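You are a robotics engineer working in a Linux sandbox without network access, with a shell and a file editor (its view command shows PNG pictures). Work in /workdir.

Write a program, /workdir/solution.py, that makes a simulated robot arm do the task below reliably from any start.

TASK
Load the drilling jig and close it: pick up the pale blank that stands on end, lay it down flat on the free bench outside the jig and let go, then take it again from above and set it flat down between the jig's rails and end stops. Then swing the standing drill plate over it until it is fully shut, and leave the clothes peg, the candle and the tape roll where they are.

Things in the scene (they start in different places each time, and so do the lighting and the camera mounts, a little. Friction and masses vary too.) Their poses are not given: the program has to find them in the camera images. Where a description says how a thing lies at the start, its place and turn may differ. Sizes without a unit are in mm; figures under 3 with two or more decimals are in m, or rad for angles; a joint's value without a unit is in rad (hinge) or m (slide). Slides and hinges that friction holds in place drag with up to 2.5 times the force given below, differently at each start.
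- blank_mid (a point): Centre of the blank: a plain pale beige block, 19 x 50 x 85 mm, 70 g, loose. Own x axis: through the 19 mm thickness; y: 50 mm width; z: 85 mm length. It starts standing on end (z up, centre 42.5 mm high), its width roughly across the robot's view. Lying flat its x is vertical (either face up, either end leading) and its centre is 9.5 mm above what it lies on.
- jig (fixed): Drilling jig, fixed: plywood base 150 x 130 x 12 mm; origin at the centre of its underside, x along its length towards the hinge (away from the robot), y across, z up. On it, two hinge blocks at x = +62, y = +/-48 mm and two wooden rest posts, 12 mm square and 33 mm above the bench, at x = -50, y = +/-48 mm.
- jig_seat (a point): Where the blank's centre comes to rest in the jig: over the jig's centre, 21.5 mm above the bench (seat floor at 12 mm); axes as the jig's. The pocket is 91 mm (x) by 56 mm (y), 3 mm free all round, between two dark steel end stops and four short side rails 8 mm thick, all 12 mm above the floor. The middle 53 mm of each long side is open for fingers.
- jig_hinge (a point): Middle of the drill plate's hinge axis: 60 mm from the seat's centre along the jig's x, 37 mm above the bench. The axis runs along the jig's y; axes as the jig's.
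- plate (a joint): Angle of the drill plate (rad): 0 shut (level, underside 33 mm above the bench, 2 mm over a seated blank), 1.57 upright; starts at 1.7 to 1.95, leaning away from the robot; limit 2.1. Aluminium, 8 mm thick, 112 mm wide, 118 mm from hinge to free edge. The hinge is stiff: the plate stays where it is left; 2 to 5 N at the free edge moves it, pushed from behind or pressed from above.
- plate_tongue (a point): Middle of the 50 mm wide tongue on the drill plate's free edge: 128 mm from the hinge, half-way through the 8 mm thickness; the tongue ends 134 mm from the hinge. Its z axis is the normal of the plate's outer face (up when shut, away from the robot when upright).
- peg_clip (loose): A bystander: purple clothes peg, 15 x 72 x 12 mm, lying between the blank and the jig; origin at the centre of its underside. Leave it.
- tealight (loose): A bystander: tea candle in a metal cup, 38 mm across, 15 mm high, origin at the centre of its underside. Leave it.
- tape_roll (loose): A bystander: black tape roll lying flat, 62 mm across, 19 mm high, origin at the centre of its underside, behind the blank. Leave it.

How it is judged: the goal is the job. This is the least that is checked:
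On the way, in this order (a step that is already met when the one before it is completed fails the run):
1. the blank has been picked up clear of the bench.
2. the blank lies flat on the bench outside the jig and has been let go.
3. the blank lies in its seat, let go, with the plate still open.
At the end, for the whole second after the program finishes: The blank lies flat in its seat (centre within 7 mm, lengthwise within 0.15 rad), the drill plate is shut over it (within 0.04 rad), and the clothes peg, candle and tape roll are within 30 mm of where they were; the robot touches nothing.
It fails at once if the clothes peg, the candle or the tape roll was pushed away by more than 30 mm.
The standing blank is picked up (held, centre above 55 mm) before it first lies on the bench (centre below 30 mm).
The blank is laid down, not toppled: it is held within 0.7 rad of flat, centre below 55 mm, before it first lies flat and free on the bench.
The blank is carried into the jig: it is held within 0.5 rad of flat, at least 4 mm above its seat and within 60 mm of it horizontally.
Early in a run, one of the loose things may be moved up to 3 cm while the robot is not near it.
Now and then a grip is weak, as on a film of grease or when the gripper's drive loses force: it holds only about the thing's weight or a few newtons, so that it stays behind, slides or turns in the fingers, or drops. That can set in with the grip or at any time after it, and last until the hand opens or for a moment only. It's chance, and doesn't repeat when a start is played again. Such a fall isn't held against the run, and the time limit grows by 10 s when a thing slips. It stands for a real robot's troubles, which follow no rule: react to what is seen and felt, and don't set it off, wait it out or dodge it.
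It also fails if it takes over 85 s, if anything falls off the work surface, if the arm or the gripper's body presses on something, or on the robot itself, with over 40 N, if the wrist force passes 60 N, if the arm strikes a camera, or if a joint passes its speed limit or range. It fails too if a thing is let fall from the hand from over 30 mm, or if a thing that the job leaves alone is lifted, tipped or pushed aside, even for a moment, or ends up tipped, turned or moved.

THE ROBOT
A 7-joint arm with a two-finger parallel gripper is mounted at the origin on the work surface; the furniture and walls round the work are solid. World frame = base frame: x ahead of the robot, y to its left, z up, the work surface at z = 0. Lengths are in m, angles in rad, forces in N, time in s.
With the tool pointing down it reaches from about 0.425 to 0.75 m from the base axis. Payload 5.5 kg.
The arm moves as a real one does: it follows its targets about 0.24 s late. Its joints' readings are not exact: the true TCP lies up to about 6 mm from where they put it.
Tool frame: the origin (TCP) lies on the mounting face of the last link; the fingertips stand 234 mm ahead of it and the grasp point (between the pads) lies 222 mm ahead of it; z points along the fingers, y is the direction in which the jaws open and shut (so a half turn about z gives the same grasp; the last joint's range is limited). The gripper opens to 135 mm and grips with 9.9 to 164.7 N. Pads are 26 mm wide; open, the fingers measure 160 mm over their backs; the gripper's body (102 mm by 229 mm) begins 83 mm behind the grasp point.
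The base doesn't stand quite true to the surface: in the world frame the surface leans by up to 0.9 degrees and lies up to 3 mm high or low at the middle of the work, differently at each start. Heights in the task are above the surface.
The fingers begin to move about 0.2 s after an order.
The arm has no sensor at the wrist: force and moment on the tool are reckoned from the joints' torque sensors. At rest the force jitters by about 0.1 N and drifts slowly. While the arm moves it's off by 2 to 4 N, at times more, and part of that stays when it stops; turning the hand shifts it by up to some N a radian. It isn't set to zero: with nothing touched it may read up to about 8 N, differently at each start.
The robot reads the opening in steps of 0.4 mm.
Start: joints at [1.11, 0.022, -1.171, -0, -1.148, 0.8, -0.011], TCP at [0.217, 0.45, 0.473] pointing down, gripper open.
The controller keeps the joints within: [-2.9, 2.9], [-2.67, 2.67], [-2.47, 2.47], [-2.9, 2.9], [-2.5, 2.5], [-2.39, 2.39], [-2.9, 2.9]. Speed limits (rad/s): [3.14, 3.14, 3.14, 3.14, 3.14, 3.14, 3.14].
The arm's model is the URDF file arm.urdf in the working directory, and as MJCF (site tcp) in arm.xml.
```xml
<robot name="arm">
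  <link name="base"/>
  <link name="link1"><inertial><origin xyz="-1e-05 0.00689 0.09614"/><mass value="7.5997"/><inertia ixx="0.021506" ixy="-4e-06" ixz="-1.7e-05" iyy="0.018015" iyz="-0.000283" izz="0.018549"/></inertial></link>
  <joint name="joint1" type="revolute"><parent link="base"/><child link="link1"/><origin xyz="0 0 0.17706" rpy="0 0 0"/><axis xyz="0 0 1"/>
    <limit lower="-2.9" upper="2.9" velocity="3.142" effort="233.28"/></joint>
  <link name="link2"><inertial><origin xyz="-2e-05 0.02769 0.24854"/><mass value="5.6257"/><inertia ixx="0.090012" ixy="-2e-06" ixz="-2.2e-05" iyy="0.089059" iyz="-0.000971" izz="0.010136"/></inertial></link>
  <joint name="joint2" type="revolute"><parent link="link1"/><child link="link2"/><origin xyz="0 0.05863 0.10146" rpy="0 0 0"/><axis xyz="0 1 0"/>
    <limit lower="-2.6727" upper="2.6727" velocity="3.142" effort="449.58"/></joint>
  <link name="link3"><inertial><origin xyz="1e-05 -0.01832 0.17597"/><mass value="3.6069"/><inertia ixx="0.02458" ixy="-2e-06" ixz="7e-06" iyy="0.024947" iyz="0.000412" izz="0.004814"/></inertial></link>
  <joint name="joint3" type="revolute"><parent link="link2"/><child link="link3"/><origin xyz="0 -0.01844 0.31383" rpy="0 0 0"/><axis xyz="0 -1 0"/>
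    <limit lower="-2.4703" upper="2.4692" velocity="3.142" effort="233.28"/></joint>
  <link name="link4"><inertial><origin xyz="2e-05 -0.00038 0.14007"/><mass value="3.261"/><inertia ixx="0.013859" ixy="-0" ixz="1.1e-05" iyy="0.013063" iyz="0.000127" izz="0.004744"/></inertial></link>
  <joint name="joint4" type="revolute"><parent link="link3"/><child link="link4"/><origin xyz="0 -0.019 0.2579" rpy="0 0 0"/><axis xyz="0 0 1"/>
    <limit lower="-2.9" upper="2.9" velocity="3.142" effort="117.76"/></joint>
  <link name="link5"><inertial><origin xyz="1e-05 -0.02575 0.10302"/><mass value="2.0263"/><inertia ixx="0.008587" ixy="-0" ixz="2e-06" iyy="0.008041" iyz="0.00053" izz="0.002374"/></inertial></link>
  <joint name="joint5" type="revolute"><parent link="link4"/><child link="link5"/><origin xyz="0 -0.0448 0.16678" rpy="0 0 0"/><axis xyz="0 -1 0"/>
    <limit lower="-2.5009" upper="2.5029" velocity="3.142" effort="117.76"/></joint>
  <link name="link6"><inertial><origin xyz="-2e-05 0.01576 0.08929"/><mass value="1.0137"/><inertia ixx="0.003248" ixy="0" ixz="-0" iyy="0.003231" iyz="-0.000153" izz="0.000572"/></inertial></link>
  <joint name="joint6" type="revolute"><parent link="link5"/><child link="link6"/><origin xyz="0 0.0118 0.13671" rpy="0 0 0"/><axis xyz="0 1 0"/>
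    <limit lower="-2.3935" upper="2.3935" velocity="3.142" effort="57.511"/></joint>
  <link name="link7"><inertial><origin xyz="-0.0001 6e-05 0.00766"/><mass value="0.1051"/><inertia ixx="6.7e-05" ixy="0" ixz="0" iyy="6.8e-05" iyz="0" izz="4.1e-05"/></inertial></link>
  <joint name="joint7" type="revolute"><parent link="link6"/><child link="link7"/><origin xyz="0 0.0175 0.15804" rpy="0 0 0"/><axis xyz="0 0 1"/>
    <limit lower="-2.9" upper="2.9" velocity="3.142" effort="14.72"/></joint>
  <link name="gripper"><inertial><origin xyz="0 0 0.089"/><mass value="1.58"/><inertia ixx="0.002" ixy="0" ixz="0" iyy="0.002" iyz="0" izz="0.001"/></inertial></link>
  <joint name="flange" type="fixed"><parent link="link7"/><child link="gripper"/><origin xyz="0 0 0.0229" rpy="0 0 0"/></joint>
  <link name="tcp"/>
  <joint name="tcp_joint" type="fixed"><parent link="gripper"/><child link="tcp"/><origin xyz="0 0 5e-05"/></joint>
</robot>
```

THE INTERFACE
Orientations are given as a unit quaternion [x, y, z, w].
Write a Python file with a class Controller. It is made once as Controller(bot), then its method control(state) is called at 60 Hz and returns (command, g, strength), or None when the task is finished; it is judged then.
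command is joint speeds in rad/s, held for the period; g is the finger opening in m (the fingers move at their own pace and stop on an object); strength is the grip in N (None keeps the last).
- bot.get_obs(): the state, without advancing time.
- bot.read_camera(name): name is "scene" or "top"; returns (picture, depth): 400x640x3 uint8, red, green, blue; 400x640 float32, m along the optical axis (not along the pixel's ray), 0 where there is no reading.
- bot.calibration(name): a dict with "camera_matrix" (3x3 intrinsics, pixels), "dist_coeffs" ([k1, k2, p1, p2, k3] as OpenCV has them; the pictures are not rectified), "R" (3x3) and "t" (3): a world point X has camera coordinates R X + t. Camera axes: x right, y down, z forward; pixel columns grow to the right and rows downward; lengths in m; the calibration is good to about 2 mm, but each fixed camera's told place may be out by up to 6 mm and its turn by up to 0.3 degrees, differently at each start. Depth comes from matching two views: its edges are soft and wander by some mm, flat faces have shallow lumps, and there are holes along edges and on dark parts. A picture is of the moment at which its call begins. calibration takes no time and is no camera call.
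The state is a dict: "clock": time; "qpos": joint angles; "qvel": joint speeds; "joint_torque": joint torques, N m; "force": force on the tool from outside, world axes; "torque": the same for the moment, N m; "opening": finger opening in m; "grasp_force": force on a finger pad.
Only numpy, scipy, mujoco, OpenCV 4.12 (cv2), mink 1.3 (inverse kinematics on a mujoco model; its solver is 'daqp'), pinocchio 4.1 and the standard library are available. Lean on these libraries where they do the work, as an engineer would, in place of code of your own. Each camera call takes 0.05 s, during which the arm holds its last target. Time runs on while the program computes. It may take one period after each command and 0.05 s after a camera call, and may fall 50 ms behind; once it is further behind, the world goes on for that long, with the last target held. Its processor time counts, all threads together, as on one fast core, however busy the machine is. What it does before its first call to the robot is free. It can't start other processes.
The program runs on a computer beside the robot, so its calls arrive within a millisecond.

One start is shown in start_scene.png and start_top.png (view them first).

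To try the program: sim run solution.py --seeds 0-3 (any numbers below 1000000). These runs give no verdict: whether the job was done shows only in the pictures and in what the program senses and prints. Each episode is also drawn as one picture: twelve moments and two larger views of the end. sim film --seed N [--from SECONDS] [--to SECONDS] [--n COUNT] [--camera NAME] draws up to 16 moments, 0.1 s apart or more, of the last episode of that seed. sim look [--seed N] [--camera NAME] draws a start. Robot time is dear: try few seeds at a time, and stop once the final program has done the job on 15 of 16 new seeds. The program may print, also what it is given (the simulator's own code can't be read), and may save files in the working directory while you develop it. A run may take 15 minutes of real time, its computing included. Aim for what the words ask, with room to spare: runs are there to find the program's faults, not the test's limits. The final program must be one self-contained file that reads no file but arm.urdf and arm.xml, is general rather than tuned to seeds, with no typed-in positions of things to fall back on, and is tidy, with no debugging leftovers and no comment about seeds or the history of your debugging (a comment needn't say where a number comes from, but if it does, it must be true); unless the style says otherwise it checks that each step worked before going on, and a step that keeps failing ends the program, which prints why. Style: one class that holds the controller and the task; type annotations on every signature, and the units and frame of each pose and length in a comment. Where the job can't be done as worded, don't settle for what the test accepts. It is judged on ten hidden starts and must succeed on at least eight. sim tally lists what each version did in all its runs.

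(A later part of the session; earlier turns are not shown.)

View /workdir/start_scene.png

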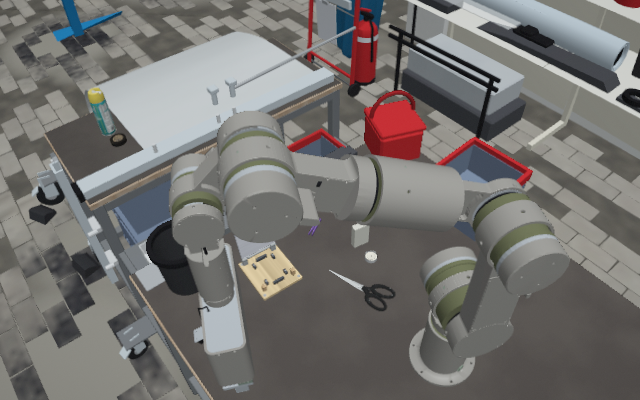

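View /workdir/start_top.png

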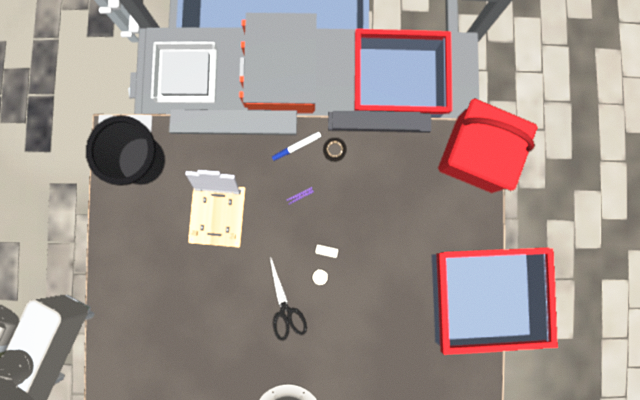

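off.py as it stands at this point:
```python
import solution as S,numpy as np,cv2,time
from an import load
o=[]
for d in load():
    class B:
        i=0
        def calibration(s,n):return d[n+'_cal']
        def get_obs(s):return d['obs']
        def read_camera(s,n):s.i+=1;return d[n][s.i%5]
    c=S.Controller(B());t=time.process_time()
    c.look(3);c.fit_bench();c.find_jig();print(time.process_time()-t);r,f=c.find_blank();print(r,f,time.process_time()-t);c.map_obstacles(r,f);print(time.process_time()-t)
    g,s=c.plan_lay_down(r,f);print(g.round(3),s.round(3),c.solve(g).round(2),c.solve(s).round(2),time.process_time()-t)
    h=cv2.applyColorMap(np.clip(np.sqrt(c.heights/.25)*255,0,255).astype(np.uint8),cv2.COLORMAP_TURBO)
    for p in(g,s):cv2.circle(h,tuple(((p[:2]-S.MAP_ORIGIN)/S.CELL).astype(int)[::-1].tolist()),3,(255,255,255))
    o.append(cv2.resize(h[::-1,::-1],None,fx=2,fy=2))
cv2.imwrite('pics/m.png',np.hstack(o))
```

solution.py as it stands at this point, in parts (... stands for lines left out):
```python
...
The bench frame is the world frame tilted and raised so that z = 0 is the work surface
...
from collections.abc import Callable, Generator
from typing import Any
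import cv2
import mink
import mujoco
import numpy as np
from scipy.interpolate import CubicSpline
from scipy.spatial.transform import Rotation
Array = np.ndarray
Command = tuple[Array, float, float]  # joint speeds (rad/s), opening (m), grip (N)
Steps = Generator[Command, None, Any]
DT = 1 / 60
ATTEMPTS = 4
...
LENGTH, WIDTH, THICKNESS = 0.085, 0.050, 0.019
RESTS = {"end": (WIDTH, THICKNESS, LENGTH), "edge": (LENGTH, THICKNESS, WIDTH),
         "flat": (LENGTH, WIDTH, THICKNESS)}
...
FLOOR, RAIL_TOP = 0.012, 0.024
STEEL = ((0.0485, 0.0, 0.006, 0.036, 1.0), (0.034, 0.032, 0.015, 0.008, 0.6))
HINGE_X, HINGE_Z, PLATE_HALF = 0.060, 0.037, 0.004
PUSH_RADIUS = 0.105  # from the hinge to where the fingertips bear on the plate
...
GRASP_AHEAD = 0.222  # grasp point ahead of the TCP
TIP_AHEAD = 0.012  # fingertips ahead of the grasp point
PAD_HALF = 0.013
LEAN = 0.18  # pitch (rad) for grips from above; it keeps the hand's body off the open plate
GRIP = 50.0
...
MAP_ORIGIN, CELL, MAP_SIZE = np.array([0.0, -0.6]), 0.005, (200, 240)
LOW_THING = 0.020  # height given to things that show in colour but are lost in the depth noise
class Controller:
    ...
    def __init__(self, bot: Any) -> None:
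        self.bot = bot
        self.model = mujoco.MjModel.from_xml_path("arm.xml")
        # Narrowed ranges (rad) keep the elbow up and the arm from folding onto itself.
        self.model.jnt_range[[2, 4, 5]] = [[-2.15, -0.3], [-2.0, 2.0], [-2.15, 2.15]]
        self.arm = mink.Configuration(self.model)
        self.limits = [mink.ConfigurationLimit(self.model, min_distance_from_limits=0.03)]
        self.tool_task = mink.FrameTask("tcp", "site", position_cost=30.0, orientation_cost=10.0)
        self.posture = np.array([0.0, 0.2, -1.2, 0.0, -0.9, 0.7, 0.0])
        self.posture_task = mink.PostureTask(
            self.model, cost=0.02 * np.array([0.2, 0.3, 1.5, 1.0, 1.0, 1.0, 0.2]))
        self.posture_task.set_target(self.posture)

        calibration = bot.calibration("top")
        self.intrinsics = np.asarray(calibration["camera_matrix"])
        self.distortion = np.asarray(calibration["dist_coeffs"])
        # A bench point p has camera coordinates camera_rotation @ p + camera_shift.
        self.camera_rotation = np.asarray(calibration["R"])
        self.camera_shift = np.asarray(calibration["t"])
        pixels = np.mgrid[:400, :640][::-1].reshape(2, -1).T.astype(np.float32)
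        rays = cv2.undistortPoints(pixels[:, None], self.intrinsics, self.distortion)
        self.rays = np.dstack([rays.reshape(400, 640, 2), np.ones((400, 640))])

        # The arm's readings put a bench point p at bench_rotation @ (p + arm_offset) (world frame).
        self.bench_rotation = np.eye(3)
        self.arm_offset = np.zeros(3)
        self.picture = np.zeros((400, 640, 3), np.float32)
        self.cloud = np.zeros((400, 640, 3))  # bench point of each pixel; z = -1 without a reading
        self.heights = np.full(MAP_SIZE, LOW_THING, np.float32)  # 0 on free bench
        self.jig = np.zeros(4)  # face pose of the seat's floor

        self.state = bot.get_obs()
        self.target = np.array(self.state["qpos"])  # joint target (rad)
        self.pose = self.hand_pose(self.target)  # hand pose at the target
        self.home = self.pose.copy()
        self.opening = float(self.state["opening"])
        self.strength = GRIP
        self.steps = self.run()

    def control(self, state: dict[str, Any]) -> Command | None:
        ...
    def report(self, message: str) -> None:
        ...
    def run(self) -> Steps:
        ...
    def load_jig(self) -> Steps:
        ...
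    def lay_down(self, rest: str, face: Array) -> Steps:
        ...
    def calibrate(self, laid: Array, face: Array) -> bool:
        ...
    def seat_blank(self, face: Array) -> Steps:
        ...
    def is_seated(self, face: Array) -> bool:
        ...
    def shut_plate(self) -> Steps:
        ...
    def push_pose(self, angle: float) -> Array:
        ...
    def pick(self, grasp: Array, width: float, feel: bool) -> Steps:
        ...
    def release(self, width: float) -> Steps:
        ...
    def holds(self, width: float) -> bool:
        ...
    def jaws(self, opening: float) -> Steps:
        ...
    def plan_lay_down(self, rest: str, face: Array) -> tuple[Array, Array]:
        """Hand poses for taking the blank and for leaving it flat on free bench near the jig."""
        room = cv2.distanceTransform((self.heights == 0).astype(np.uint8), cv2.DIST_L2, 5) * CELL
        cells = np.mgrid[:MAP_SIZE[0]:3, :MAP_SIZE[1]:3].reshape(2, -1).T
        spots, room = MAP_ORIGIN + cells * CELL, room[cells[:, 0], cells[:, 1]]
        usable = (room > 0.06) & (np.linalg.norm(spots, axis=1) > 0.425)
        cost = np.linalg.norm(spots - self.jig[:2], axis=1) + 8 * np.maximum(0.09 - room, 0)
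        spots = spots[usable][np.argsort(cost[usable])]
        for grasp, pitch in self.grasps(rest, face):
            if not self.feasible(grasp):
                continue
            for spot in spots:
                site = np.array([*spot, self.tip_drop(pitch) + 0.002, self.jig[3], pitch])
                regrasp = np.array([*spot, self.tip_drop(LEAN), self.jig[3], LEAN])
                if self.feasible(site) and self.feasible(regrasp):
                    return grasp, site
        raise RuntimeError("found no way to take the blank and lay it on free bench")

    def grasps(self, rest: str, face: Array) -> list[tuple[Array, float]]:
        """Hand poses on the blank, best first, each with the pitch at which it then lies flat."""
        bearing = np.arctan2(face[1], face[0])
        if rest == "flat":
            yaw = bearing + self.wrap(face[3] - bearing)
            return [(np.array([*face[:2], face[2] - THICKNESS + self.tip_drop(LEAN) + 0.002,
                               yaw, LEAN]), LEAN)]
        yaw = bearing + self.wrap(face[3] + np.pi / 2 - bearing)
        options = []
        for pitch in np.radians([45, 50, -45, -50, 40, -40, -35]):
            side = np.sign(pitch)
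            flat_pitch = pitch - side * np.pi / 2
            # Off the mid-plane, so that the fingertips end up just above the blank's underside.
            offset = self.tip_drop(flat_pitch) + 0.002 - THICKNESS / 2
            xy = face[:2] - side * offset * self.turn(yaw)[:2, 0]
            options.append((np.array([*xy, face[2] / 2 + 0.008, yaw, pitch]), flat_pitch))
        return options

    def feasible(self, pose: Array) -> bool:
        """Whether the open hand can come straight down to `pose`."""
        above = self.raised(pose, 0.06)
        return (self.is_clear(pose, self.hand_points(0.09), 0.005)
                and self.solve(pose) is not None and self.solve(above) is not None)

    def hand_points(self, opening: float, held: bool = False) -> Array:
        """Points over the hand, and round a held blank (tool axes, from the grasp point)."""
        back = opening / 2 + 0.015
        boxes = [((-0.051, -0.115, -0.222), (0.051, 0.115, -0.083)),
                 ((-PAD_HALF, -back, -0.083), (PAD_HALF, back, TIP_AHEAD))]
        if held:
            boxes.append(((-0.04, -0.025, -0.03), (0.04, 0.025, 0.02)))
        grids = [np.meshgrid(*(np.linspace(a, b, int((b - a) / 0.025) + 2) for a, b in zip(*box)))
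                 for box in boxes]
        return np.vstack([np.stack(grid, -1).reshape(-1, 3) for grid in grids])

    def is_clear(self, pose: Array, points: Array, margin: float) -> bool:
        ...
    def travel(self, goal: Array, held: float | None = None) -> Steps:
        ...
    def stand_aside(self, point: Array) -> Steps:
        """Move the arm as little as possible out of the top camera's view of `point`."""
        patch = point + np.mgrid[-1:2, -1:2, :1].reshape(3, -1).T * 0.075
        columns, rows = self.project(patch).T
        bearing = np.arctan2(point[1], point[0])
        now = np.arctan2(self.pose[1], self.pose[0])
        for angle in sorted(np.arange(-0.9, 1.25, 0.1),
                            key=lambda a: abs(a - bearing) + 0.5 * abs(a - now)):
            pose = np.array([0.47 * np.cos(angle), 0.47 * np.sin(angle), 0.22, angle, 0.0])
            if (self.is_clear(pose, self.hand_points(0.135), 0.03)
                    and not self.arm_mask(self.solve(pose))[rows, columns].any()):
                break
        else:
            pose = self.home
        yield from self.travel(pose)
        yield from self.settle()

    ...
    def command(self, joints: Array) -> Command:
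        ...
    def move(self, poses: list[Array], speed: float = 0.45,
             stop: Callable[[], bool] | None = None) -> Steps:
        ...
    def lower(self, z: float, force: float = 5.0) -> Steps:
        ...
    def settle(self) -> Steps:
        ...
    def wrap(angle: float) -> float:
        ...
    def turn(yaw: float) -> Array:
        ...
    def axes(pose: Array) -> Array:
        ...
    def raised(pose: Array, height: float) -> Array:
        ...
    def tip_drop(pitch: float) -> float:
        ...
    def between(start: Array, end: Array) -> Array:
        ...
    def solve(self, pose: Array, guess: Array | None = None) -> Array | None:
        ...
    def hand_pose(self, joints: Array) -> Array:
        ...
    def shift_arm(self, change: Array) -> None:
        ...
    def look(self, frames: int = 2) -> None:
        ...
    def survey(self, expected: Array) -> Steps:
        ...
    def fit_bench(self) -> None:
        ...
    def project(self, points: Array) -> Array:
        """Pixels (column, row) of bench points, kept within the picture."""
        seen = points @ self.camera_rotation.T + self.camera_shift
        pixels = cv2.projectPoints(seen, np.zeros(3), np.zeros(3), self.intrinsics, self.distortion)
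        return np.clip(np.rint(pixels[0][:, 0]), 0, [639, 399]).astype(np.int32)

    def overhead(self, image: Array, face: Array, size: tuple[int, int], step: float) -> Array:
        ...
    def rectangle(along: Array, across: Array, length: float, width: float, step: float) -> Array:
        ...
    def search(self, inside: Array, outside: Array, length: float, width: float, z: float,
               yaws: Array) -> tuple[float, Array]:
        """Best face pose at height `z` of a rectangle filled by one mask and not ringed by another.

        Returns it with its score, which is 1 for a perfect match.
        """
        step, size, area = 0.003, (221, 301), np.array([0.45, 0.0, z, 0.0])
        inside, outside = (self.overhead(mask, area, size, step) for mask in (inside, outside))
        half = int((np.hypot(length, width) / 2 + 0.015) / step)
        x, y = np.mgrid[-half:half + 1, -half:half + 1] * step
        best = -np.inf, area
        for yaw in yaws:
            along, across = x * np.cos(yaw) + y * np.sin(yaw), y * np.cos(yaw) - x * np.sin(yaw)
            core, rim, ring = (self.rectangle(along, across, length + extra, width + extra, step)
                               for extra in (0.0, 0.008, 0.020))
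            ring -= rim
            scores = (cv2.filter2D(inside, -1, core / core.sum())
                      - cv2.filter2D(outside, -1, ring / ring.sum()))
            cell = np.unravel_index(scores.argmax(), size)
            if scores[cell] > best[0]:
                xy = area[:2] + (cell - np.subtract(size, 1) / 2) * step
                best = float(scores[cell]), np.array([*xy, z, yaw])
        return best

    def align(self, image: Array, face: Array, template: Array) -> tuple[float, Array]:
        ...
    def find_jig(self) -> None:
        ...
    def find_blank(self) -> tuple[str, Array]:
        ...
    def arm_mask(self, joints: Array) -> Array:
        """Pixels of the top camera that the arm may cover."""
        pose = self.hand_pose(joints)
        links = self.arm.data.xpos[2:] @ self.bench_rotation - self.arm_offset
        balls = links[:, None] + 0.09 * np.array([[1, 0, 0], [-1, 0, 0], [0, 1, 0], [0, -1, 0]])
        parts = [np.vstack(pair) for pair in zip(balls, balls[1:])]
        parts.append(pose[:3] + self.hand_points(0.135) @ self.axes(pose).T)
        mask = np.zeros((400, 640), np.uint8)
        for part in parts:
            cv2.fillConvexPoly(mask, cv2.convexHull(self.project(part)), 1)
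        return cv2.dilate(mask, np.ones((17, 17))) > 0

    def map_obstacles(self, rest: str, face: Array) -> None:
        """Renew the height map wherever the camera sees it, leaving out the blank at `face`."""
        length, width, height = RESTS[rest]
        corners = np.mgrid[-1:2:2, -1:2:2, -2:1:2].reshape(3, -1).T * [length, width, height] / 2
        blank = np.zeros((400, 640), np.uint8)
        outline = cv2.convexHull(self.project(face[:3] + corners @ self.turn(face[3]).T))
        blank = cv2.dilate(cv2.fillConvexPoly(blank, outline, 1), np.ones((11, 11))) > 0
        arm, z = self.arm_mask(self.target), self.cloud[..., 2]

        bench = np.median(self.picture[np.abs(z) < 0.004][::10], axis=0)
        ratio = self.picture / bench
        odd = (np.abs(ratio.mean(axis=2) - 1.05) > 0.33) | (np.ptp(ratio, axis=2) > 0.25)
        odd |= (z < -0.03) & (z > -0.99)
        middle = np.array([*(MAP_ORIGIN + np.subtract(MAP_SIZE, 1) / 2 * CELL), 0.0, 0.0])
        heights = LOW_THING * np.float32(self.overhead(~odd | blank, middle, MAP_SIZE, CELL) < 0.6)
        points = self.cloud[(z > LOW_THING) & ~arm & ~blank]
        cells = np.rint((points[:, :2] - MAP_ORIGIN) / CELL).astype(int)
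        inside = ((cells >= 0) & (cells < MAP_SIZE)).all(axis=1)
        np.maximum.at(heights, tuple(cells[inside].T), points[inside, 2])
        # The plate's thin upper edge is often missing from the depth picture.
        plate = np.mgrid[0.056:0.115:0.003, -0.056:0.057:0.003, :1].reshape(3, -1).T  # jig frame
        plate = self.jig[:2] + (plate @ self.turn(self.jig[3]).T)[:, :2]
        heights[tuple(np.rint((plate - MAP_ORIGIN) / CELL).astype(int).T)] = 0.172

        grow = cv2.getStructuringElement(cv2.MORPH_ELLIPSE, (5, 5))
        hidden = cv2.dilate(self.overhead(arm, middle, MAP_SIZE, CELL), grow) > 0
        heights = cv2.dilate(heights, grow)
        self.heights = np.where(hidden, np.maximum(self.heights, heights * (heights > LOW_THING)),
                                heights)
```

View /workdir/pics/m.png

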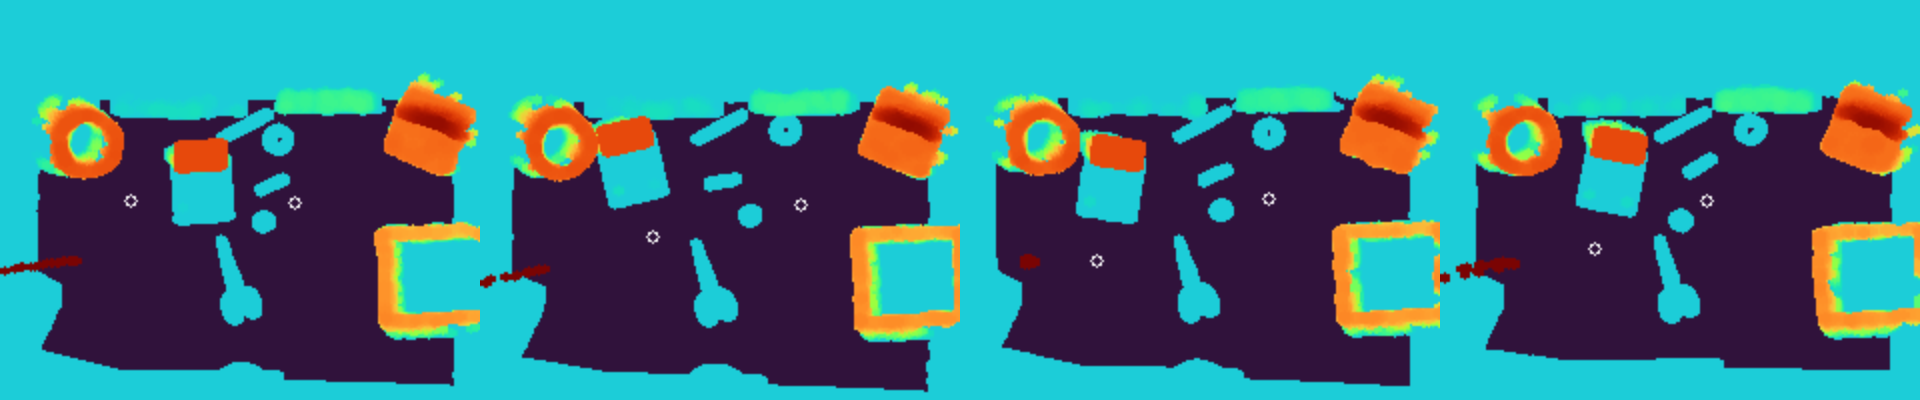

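```bash
cd /workdir; python3 - <<'E'
s=open('solution.py').read()
def rep(a,b):
    global s
    assert s.count(a)==1,a
    s=s.replace(a,b)
rep('''        self.bot = bot
''','''        cv2.setNumThreads(1)
        self.bot = bot
''')
rep('''        """Pixels (column, row) of bench points, kept within the picture."""
        seen = points @ self.camera_rotation.T + self.camera_shift
        pixels = cv2.projectPoints(seen, np.zeros(3), np.zeros(3), self.intrinsics, self.distortion)
        return np.clip(np.rint(pixels[0][:, 0]), 0, [639, 399]).astype(np.int32)
''','''        """Pixels (column, row) of bench points."""
        seen = points @ self.camera_rotation.T + self.camera_shift
        seen = np.clip(seen / seen[:, 2:], -1.0, 1.0)  # the lens model folds back further out
        pixels = cv2.projectPoints(seen, np.zeros(3), np.zeros(3), self.intrinsics, self.distortion)
        return np.rint(pixels[0][:, 0]).astype(np.int32)
''')
rep("columns, rows = self.project(patch).T","columns, rows = np.clip(self.project(patch), 0, [639, 399]).T")
rep('''        step, size, area = 0.003, (221, 301), np.array([0.45, 0.0, z, 0.0])
        inside, outside = (self.overhead(mask, area, size, step) for mask in (inside, outside))
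''','''        step, size, area = 0.004, (161, 221), np.array([0.45, 0.0, z, 0.0])
        masks = np.dstack([self.overhead(mask, area, size, step) for mask in (inside, outside)])
''')
rep('''            scores = (cv2.filter2D(inside, -1, core / core.sum())
                      - cv2.filter2D(outside, -1, ring / ring.sum()))
            cell = np.unravel_index(scores.argmax(), size)
''','''            kernel = np.dstack([core / core.sum(), -ring / ring.sum()])
            scores = cv2.matchTemplate(masks, kernel, cv2.TM_CCORR)
            cell = np.unravel_index(scores.argmax(), scores.shape)
''')
rep("(cell - np.subtract(size, 1) / 2) * step","(np.add(cell, half) - np.subtract(size, 1) / 2) * step")
a=s.index("        spots = spots[usable][np.argsort");b=s.index("    def grasps(")
s=s[:a]+'''        order = np.flatnonzero(usable)[np.argsort(cost[usable])]
        order = np.concatenate([order[:10], order[10::5]])  # the best spots, and a sample of the rest
        best, plan = np.inf, None
        for grasp, pitch in self.grasps(rest, face):
            grasp_strain = self.strain(grasp)
            for spot, spot_cost in zip(spots[order], cost[order]):
                if grasp_strain + spot_cost >= best:
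                    break
                site = np.array([*spot, self.tip_drop(pitch) + 0.002, self.jig[3], pitch])
                regrasp = np.array([*spot, self.tip_drop(LEAN), self.jig[3], LEAN])
                total = grasp_strain + spot_cost + self.strain(site)
                if total < best and self.strain(regrasp) < np.inf:
                    best, plan = total, (grasp, site)
        if plan is None:
            raise RuntimeError("found no way to take the blank and lay it on free bench")
        return plan

'''+s[b:]
a=s.index("    def feasible(");b=s.index("    def hand_points(")
s=s[:a]+'''    def strain(self, pose: Array) -> float:
        """A cost for awkward joint angles at `pose`; infinite if the hand can't come down to it."""
        if not self.is_clear(pose, self.hand_points(0.09), 0.005):
            return np.inf
        joints = self.solve(pose)
        if joints is None or self.solve(self.raised(pose, 0.08), joints) is None:
            return np.inf
        return 0.25 * float(np.sum(((joints - self.posture)[2:6] / [1.0, 1.3, 1.1, 1.5]) ** 4))

'''+s[b:]
rep("Hand poses on the blank, best first, each","Hand poses on the blank, each")
rep("[45, 50, -45, -50, 40, -40, -35]","[-45, 45, -40, 40, 50, -35]")
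open('solution.py','w').write(s)
E
python3 off.py
```

```text
  0.0 s  jig [0.5234 0.0898 0.012  0.0647] match 0.97
0.5214987710000001
  0.0 s  scores {'end': 0.79, 'edge': 0.58, 'flat': 0.31} match 0.98
end [ 0.48189925 -0.13680793  0.085       1.31285116] 1.2202854750000003
1.2680541840000004
[ 0.492 -0.139  0.05  -0.258 -0.785] [ 0.615 -0.225  0.02   0.065  0.785] [-0.28  1.   -0.62 -0.01 -0.65  1.64 -0.03] [-0.87 -0.11 -2.12  0.91 -0.87 -0.05 -1.48] 1.6215275040000003
  0.0 s  jig [0.5735 0.2147 0.012  0.2272] match 0.97
0.4170440440000003
  0.0 s  scores {'end': 0.9, 'edge': 0.57, 'flat': 0.28} match 0.99
end [ 0.49405666 -0.20548509  0.085       1.07031228] 1.1157402040000002
1.1625259460000001
[ 0.485 -0.201  0.05  -0.5    0.698] [ 0.405  0.165  0.02   0.227 -0.873] [-0.14 -0.31 -2.12 -0.35 -1.7  -0.99  0.56] [ 0.3   0.94 -0.79  0.08 -0.83  1.46  0.09] 1.4349233529999998
  0.0 s  jig [ 0.5311  0.217   0.012  -0.1591] match 0.96
0.433822814
  0.0 s  scores {'end': 0.83, 'edge': 0.57, 'flat': 0.28} match 0.98
end [ 0.51342729 -0.18048109  0.085       0.98451572] 1.151131607
1.1995131199999998
[ 0.522 -0.186  0.05  -0.586 -0.611] [ 0.255  0.36   0.02  -0.159  0.96 ] [-0.44  0.92 -0.67  0.11 -0.67  1.5   0.18] [ 1.94  0.22 -1.96 -0.79 -1.24  0.34  2.37] 1.3770725590000001
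  0.0 s  jig [ 0.5506  0.1655  0.012  -0.1958] match 0.97
0.2994658010000002
  0.0 s  scores {'end': 0.85, 'edge': 0.57, 'flat': 0.29} match 0.99
end [ 0.50754409 -0.06309703  0.085       2.02280162] 0.9980539510000002
1.0452720260000001
[ 0.498 -0.068  0.05   0.452  0.698] [ 0.375  0.21   0.02  -0.196 -0.873] [-0.92 -0.29 -2.12  0.73 -1.46 -0.21 -1.59] [ 0.15  0.8  -0.98  0.33 -0.97  1.2   0.41] 1.0685416920000002
```

```bash
cd /workdir; cat solution.py devtail.py > dev.py; sim run dev.py --seeds 0; ls pics | grep -v look
```

```text
seed 0: ran (2.39 s, 0.94 s of it while the program computed)
  peaks (forces smoothed over 0.04 s; joint_speed as a share of its limit): {'wrist_N': 0.02, 'joint_speed': 0.0}
  printed:
      0.1 s  jig [ 0.5506  0.1655  0.012  -0.1959] match 0.97
      0.1 s  scores {'end': 0.85, 'edge': 0.57, 'flat': 0.29} match 0.99
    Stopped at 0.1 s: found no clear path
    /workdir/data/r_19509733.pkl
1 run
m.png
m2.png
```

```bash
cd /workdir; cat >> off.py <<'E'
print(c.pose,np.argwhere(c.heights>.22).min(0),np.argwhere(c.heights>.22).max(0))
cv2.imwrite('pics/m2.png',np.where(c.arm_mask(c.target)[...,None],c.picture*.6,c.picture)[...,::-1].astype(np.uint8))
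E
python3 off.py | tail -1
```

View /workdir/pics/m2.png

```text
[ 0.21686212  0.45213892  0.2456349   1.12104049 -0.00849829] [58 13] [144 239]
```

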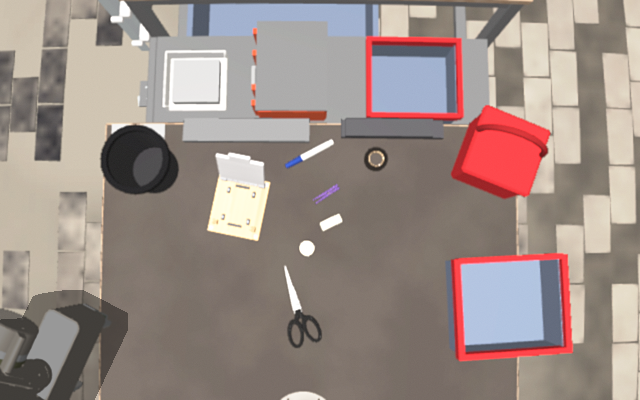

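```bash
cd /workdir; cat >> off.py <<'E'
m=(c.cloud[...,2]>.2)&~c.arm_mask(c.target)&(c.cloud[...,1]>0);print(np.argwhere(m)[::3],c.cloud[m][::3].round(2))
E
python3 off.py | tail -30
```

```text
 [0.34 0.42 0.61]
 [0.34 0.43 0.58]
 [0.34 0.43 0.64]
 [0.34 0.43 0.63]
 [0.34 0.43 0.62]
 [0.34 0.43 0.61]
 [0.34 0.42 0.61]
 [0.34 0.41 0.62]
 [0.34 0.43 0.58]
 [0.34 0.42 0.65]
 [0.34 0.42 0.64]
 [0.34 0.43 0.63]
 [0.34 0.42 0.62]
 [0.34 0.42 0.62]
 [0.34 0.41 0.62]
 [0.34 0.42 0.61]
 [0.32 0.5  0.44]
 [0.34 0.42 0.65]
 [0.34 0.42 0.64]
 [0.34 0.42 0.63]
 [0.34 0.42 0.63]
 [0.34 0.42 0.62]
 [0.34 0.41 0.62]
 [0.34 0.42 0.61]
 [0.34 0.42 0.65]
 [0.34 0.42 0.65]
 [0.34 0.42 0.64]
 [0.34 0.42 0.63]
 [0.34 0.41 0.63]
 [0.34 0.41 0.63]]
```

```bash
cd /workdir; python3 - <<'E'
s=open('solution.py').read()
s=s.replace("balls = links[:, None] + 0.09 * np.array([[1, 0, 0], [-1, 0, 0], [0, 1, 0], [0, -1, 0]])","balls = links[:, None] + [0.13 * self.turn(a)[:, 0] for a in np.arange(8) * np.pi / 4]")
open('solution.py','w').write(s)
E
python3 off.py | tail -2; cat solution.py devtail.py > dev.py; sim run dev.py --seeds 0; ls pics | grep -v look
```

```text
[ 0.21686212  0.45213892  0.2456349   1.12104049 -0.00849829] [133  13] [144  34]
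[] []
seed 0: ran (4.8 s, 1.13 s of it while the program computed)
  peaks (forces smoothed over 0.04 s; joint_speed as a share of its limit): {'wrist_N': 1.68, 'joint_speed': 0.28}
  printed:
      0.0 s  jig [ 0.5506  0.1655  0.012  -0.1959] match 0.97
      0.0 s  scores {'end': 0.85, 'edge': 0.57, 'flat': 0.29} match 0.99
      3.0 s  scores {'end': 0.84, 'edge': 0.56, 'flat': 0.28} match 0.99
      3.0 s  blank seen on its end at [ 0.5075 -0.0631  0.085   2.022 ]
      3.0 s  grasp [ 0.498 -0.068  0.05   0.451  0.698] site [ 0.405 -0.135  0.02  -0.196 -0.873]
    Stopped at 3.0 s: found no clear path
    /workdir/data/r_19563719.pkl
seed 0 drawn, picture: /workdir/pics/film_6_0.png
1 run
film_6_0.png
m.png
m2.png
```

```bash
cd /workdir; cat > rv.py <<'E'
import solution as S,numpy as np,cv2,pickle,sys
def mk(f,k):
    d=pickle.load(open(f,'rb'));L=d['looks'][k]
    class B:
        def calibration(s,n):return d['cal']
        def get_obs(s):return dict(qpos=L['target'],opening=.1,clock=0)
    c=S.Controller(B());c.picture=L['pic'];c.cloud=L['cloud'].astype(float);c.camera_rotation=L['R'];c.camera_shift=L['T'];c.bench_rotation=d['Rb'];c.jig=d['jig'];c.heights=L['H'];c.pose=c.hand_pose(c.target)
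    return c,d
if __name__=='__main__':
    f=sys.argv[1];o=[]
    for k in map(int,sys.argv[2:]):
        c,d=mk(f,k)
        try: c.map_obstacles(*c.find_blank())
        except RuntimeError as e: print(e)
        h=cv2.applyColorMap(np.clip(np.sqrt(c.heights/.25)*255,0,255).astype(np.uint8),cv2.COLORMAP_TURBO)
        o.append(np.hstack([np.where(c.arm_mask(c.target)[...,None],c.picture*.7,c.picture)[...,::-1].astype(np.uint8),cv2.resize(h[::-1,::-1],None,fx=2,fy=2)]))
    cv2.imwrite('pics/m.png',np.vstack(o))
E
python3 rv.py data/r_19563719.pkl 1
```

View /workdir/pics/m.png

```text
  0.0 s  scores {'end': 0.84, 'edge': 0.56, 'flat': 0.28} match 0.99
```

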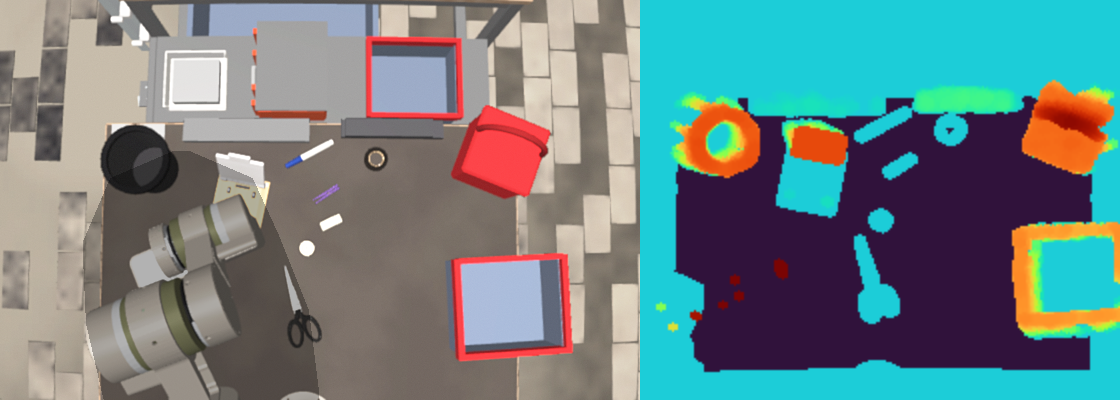

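```bash
cd /workdir; python3 - <<'E'
s=open('solution.py').read()
def rep(a,b):
    global s
    assert s.count(a)==1,a
    s=s.replace(a,b)
rep('''        arm, z = self.arm_mask(self.target), self.cloud[..., 2]
''','''        z = self.cloud[..., 2]
        arm = self.arm_mask(self.target) | (cv2.dilate(z, np.ones((21, 21))) > 0.35)
''')
open('solution.py','w').write(s)
E
python3 rv.py data/r_19563719.pkl 1;  cat solution.py devtail.py > dev.py; sim run dev.py --seeds 0
```

```text
  0.0 s  scores {'end': 0.84, 'edge': 0.56, 'flat': 0.28} match 0.99
seed 0: ran (39.85 s, 2.0 s of it while the program computed)
  peaks (forces smoothed over 0.04 s; joint_speed as a share of its limit): {'wrist_N': 25.52, 'joint_speed': 0.47}
  printed:
      0.0 s  jig [ 0.5506  0.1655  0.012  -0.1959] match 0.97
      0.0 s  scores {'end': 0.85, 'edge': 0.57, 'flat': 0.29} match 0.99
      3.0 s  scores {'end': 0.82, 'edge': 0.56, 'flat': 0.28} match 0.99
      3.0 s  blank seen on its end at [ 0.5075 -0.0631  0.085   2.0218]
      3.0 s  grasp [ 0.498 -0.068  0.05   0.451  0.698] site [ 0.375  0.21   0.02  -0.196 -0.873]
      6.9 s  gripped 0.0497 50.0
     12.8 s  touch True 0.0010 True
     15.6 s  scores {'end': 0.23, 'edge': 0.32, 'flat': 0.95} match 0.99
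     15.6 s  blank seen on its flat at [0.3726 0.2136 0.019  2.9376]
     15.6 s  miss [ 0.004  -0.0033  0.0016] askew -0.006
     19.7 s  feel 0.0044
     20.6 s  gripped 0.0497 56.5
     26.2 s  seat touch True -0.0009
     29.0 s  scores {'end': 0.25, 'edge': 0.21, 'flat': 0.94} match 0.92
     29.0 s  blank seen on its flat at [0.5499 0.1662 0.031  2.9468]
     29.0 s  in jig frame [-0.0008  0.0005  0.019 ]
     36.4 s  plate touch True 0.0006
     38.4 s  done: the blank is seated and the plate is shut
    /workdir/data/r_19648387.pkl
seed 0 drawn, picture: /workdir/pics/film_7_0.png
1 run
```

View /workdir/pics/film_7_0.png

```bash
cd /workdir; cat > pl.py <<'E'
import sys,pickle,numpy as np,cv2
from rv import *
c,d=mk(sys.argv[1],0);L=d['log'];t=L[:,0]
t0,t1=(float(sys.argv[2]),float(sys.argv[3])) if len(sys.argv)>2 else (0,t[-1])
L=L[(t>=t0)&(t<=t1)];t=L[:,0]
P=np.array([c.hand_pose(q) for q in L[:,1:8]]);T=np.array([c.hand_pose(q) for q in L[:,8:15]])
F=L[:,15:18];M=L[:,18:21];ax=np.array([c.axes(p)[:,2] for p in P]);Mg=M-np.cross(ax*.222,F)
def panel(Y,name):
    im=np.full((230,1800,3),255,np.uint8);lo,hi=Y.min(),Y.max()+1e-9
    for k in np.arange(np.ceil(t0),t1):
        x=int((k-t0)/(t1-t0)*1799);cv2.line(im,(x,0),(x,230),(220,220,220));cv2.putText(im,'%d'%k,(x,225),0,.4,(0,0,0))
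    for y,col in zip(Y.T,[(0,0,255),(0,160,0),(255,0,0)]):
        cv2.polylines(im,[np.c_[(t-t0)/(t1-t0)*1799,215-(y-lo)/(hi-lo)*205].astype(np.int32)],False,col)
    cv2.putText(im,'%s %.4f..%.4f'%(name,lo,hi),(5,15),0,.55,(0,0,0));return im
cv2.imwrite('pics/m.png',np.vstack([panel(np.c_[P[:,2],T[:,2]],'z'),panel(np.clip(P-T,-.005,.005)[:,:3],'err'),panel(F,'F'),panel(Mg,'M about grasp'),panel(L[:,21:22],'open'),panel(L[:,22:23],'grip')]))
E
python3 pl.py data/r_19648387.pkl
```

View /workdir/pics/m.png

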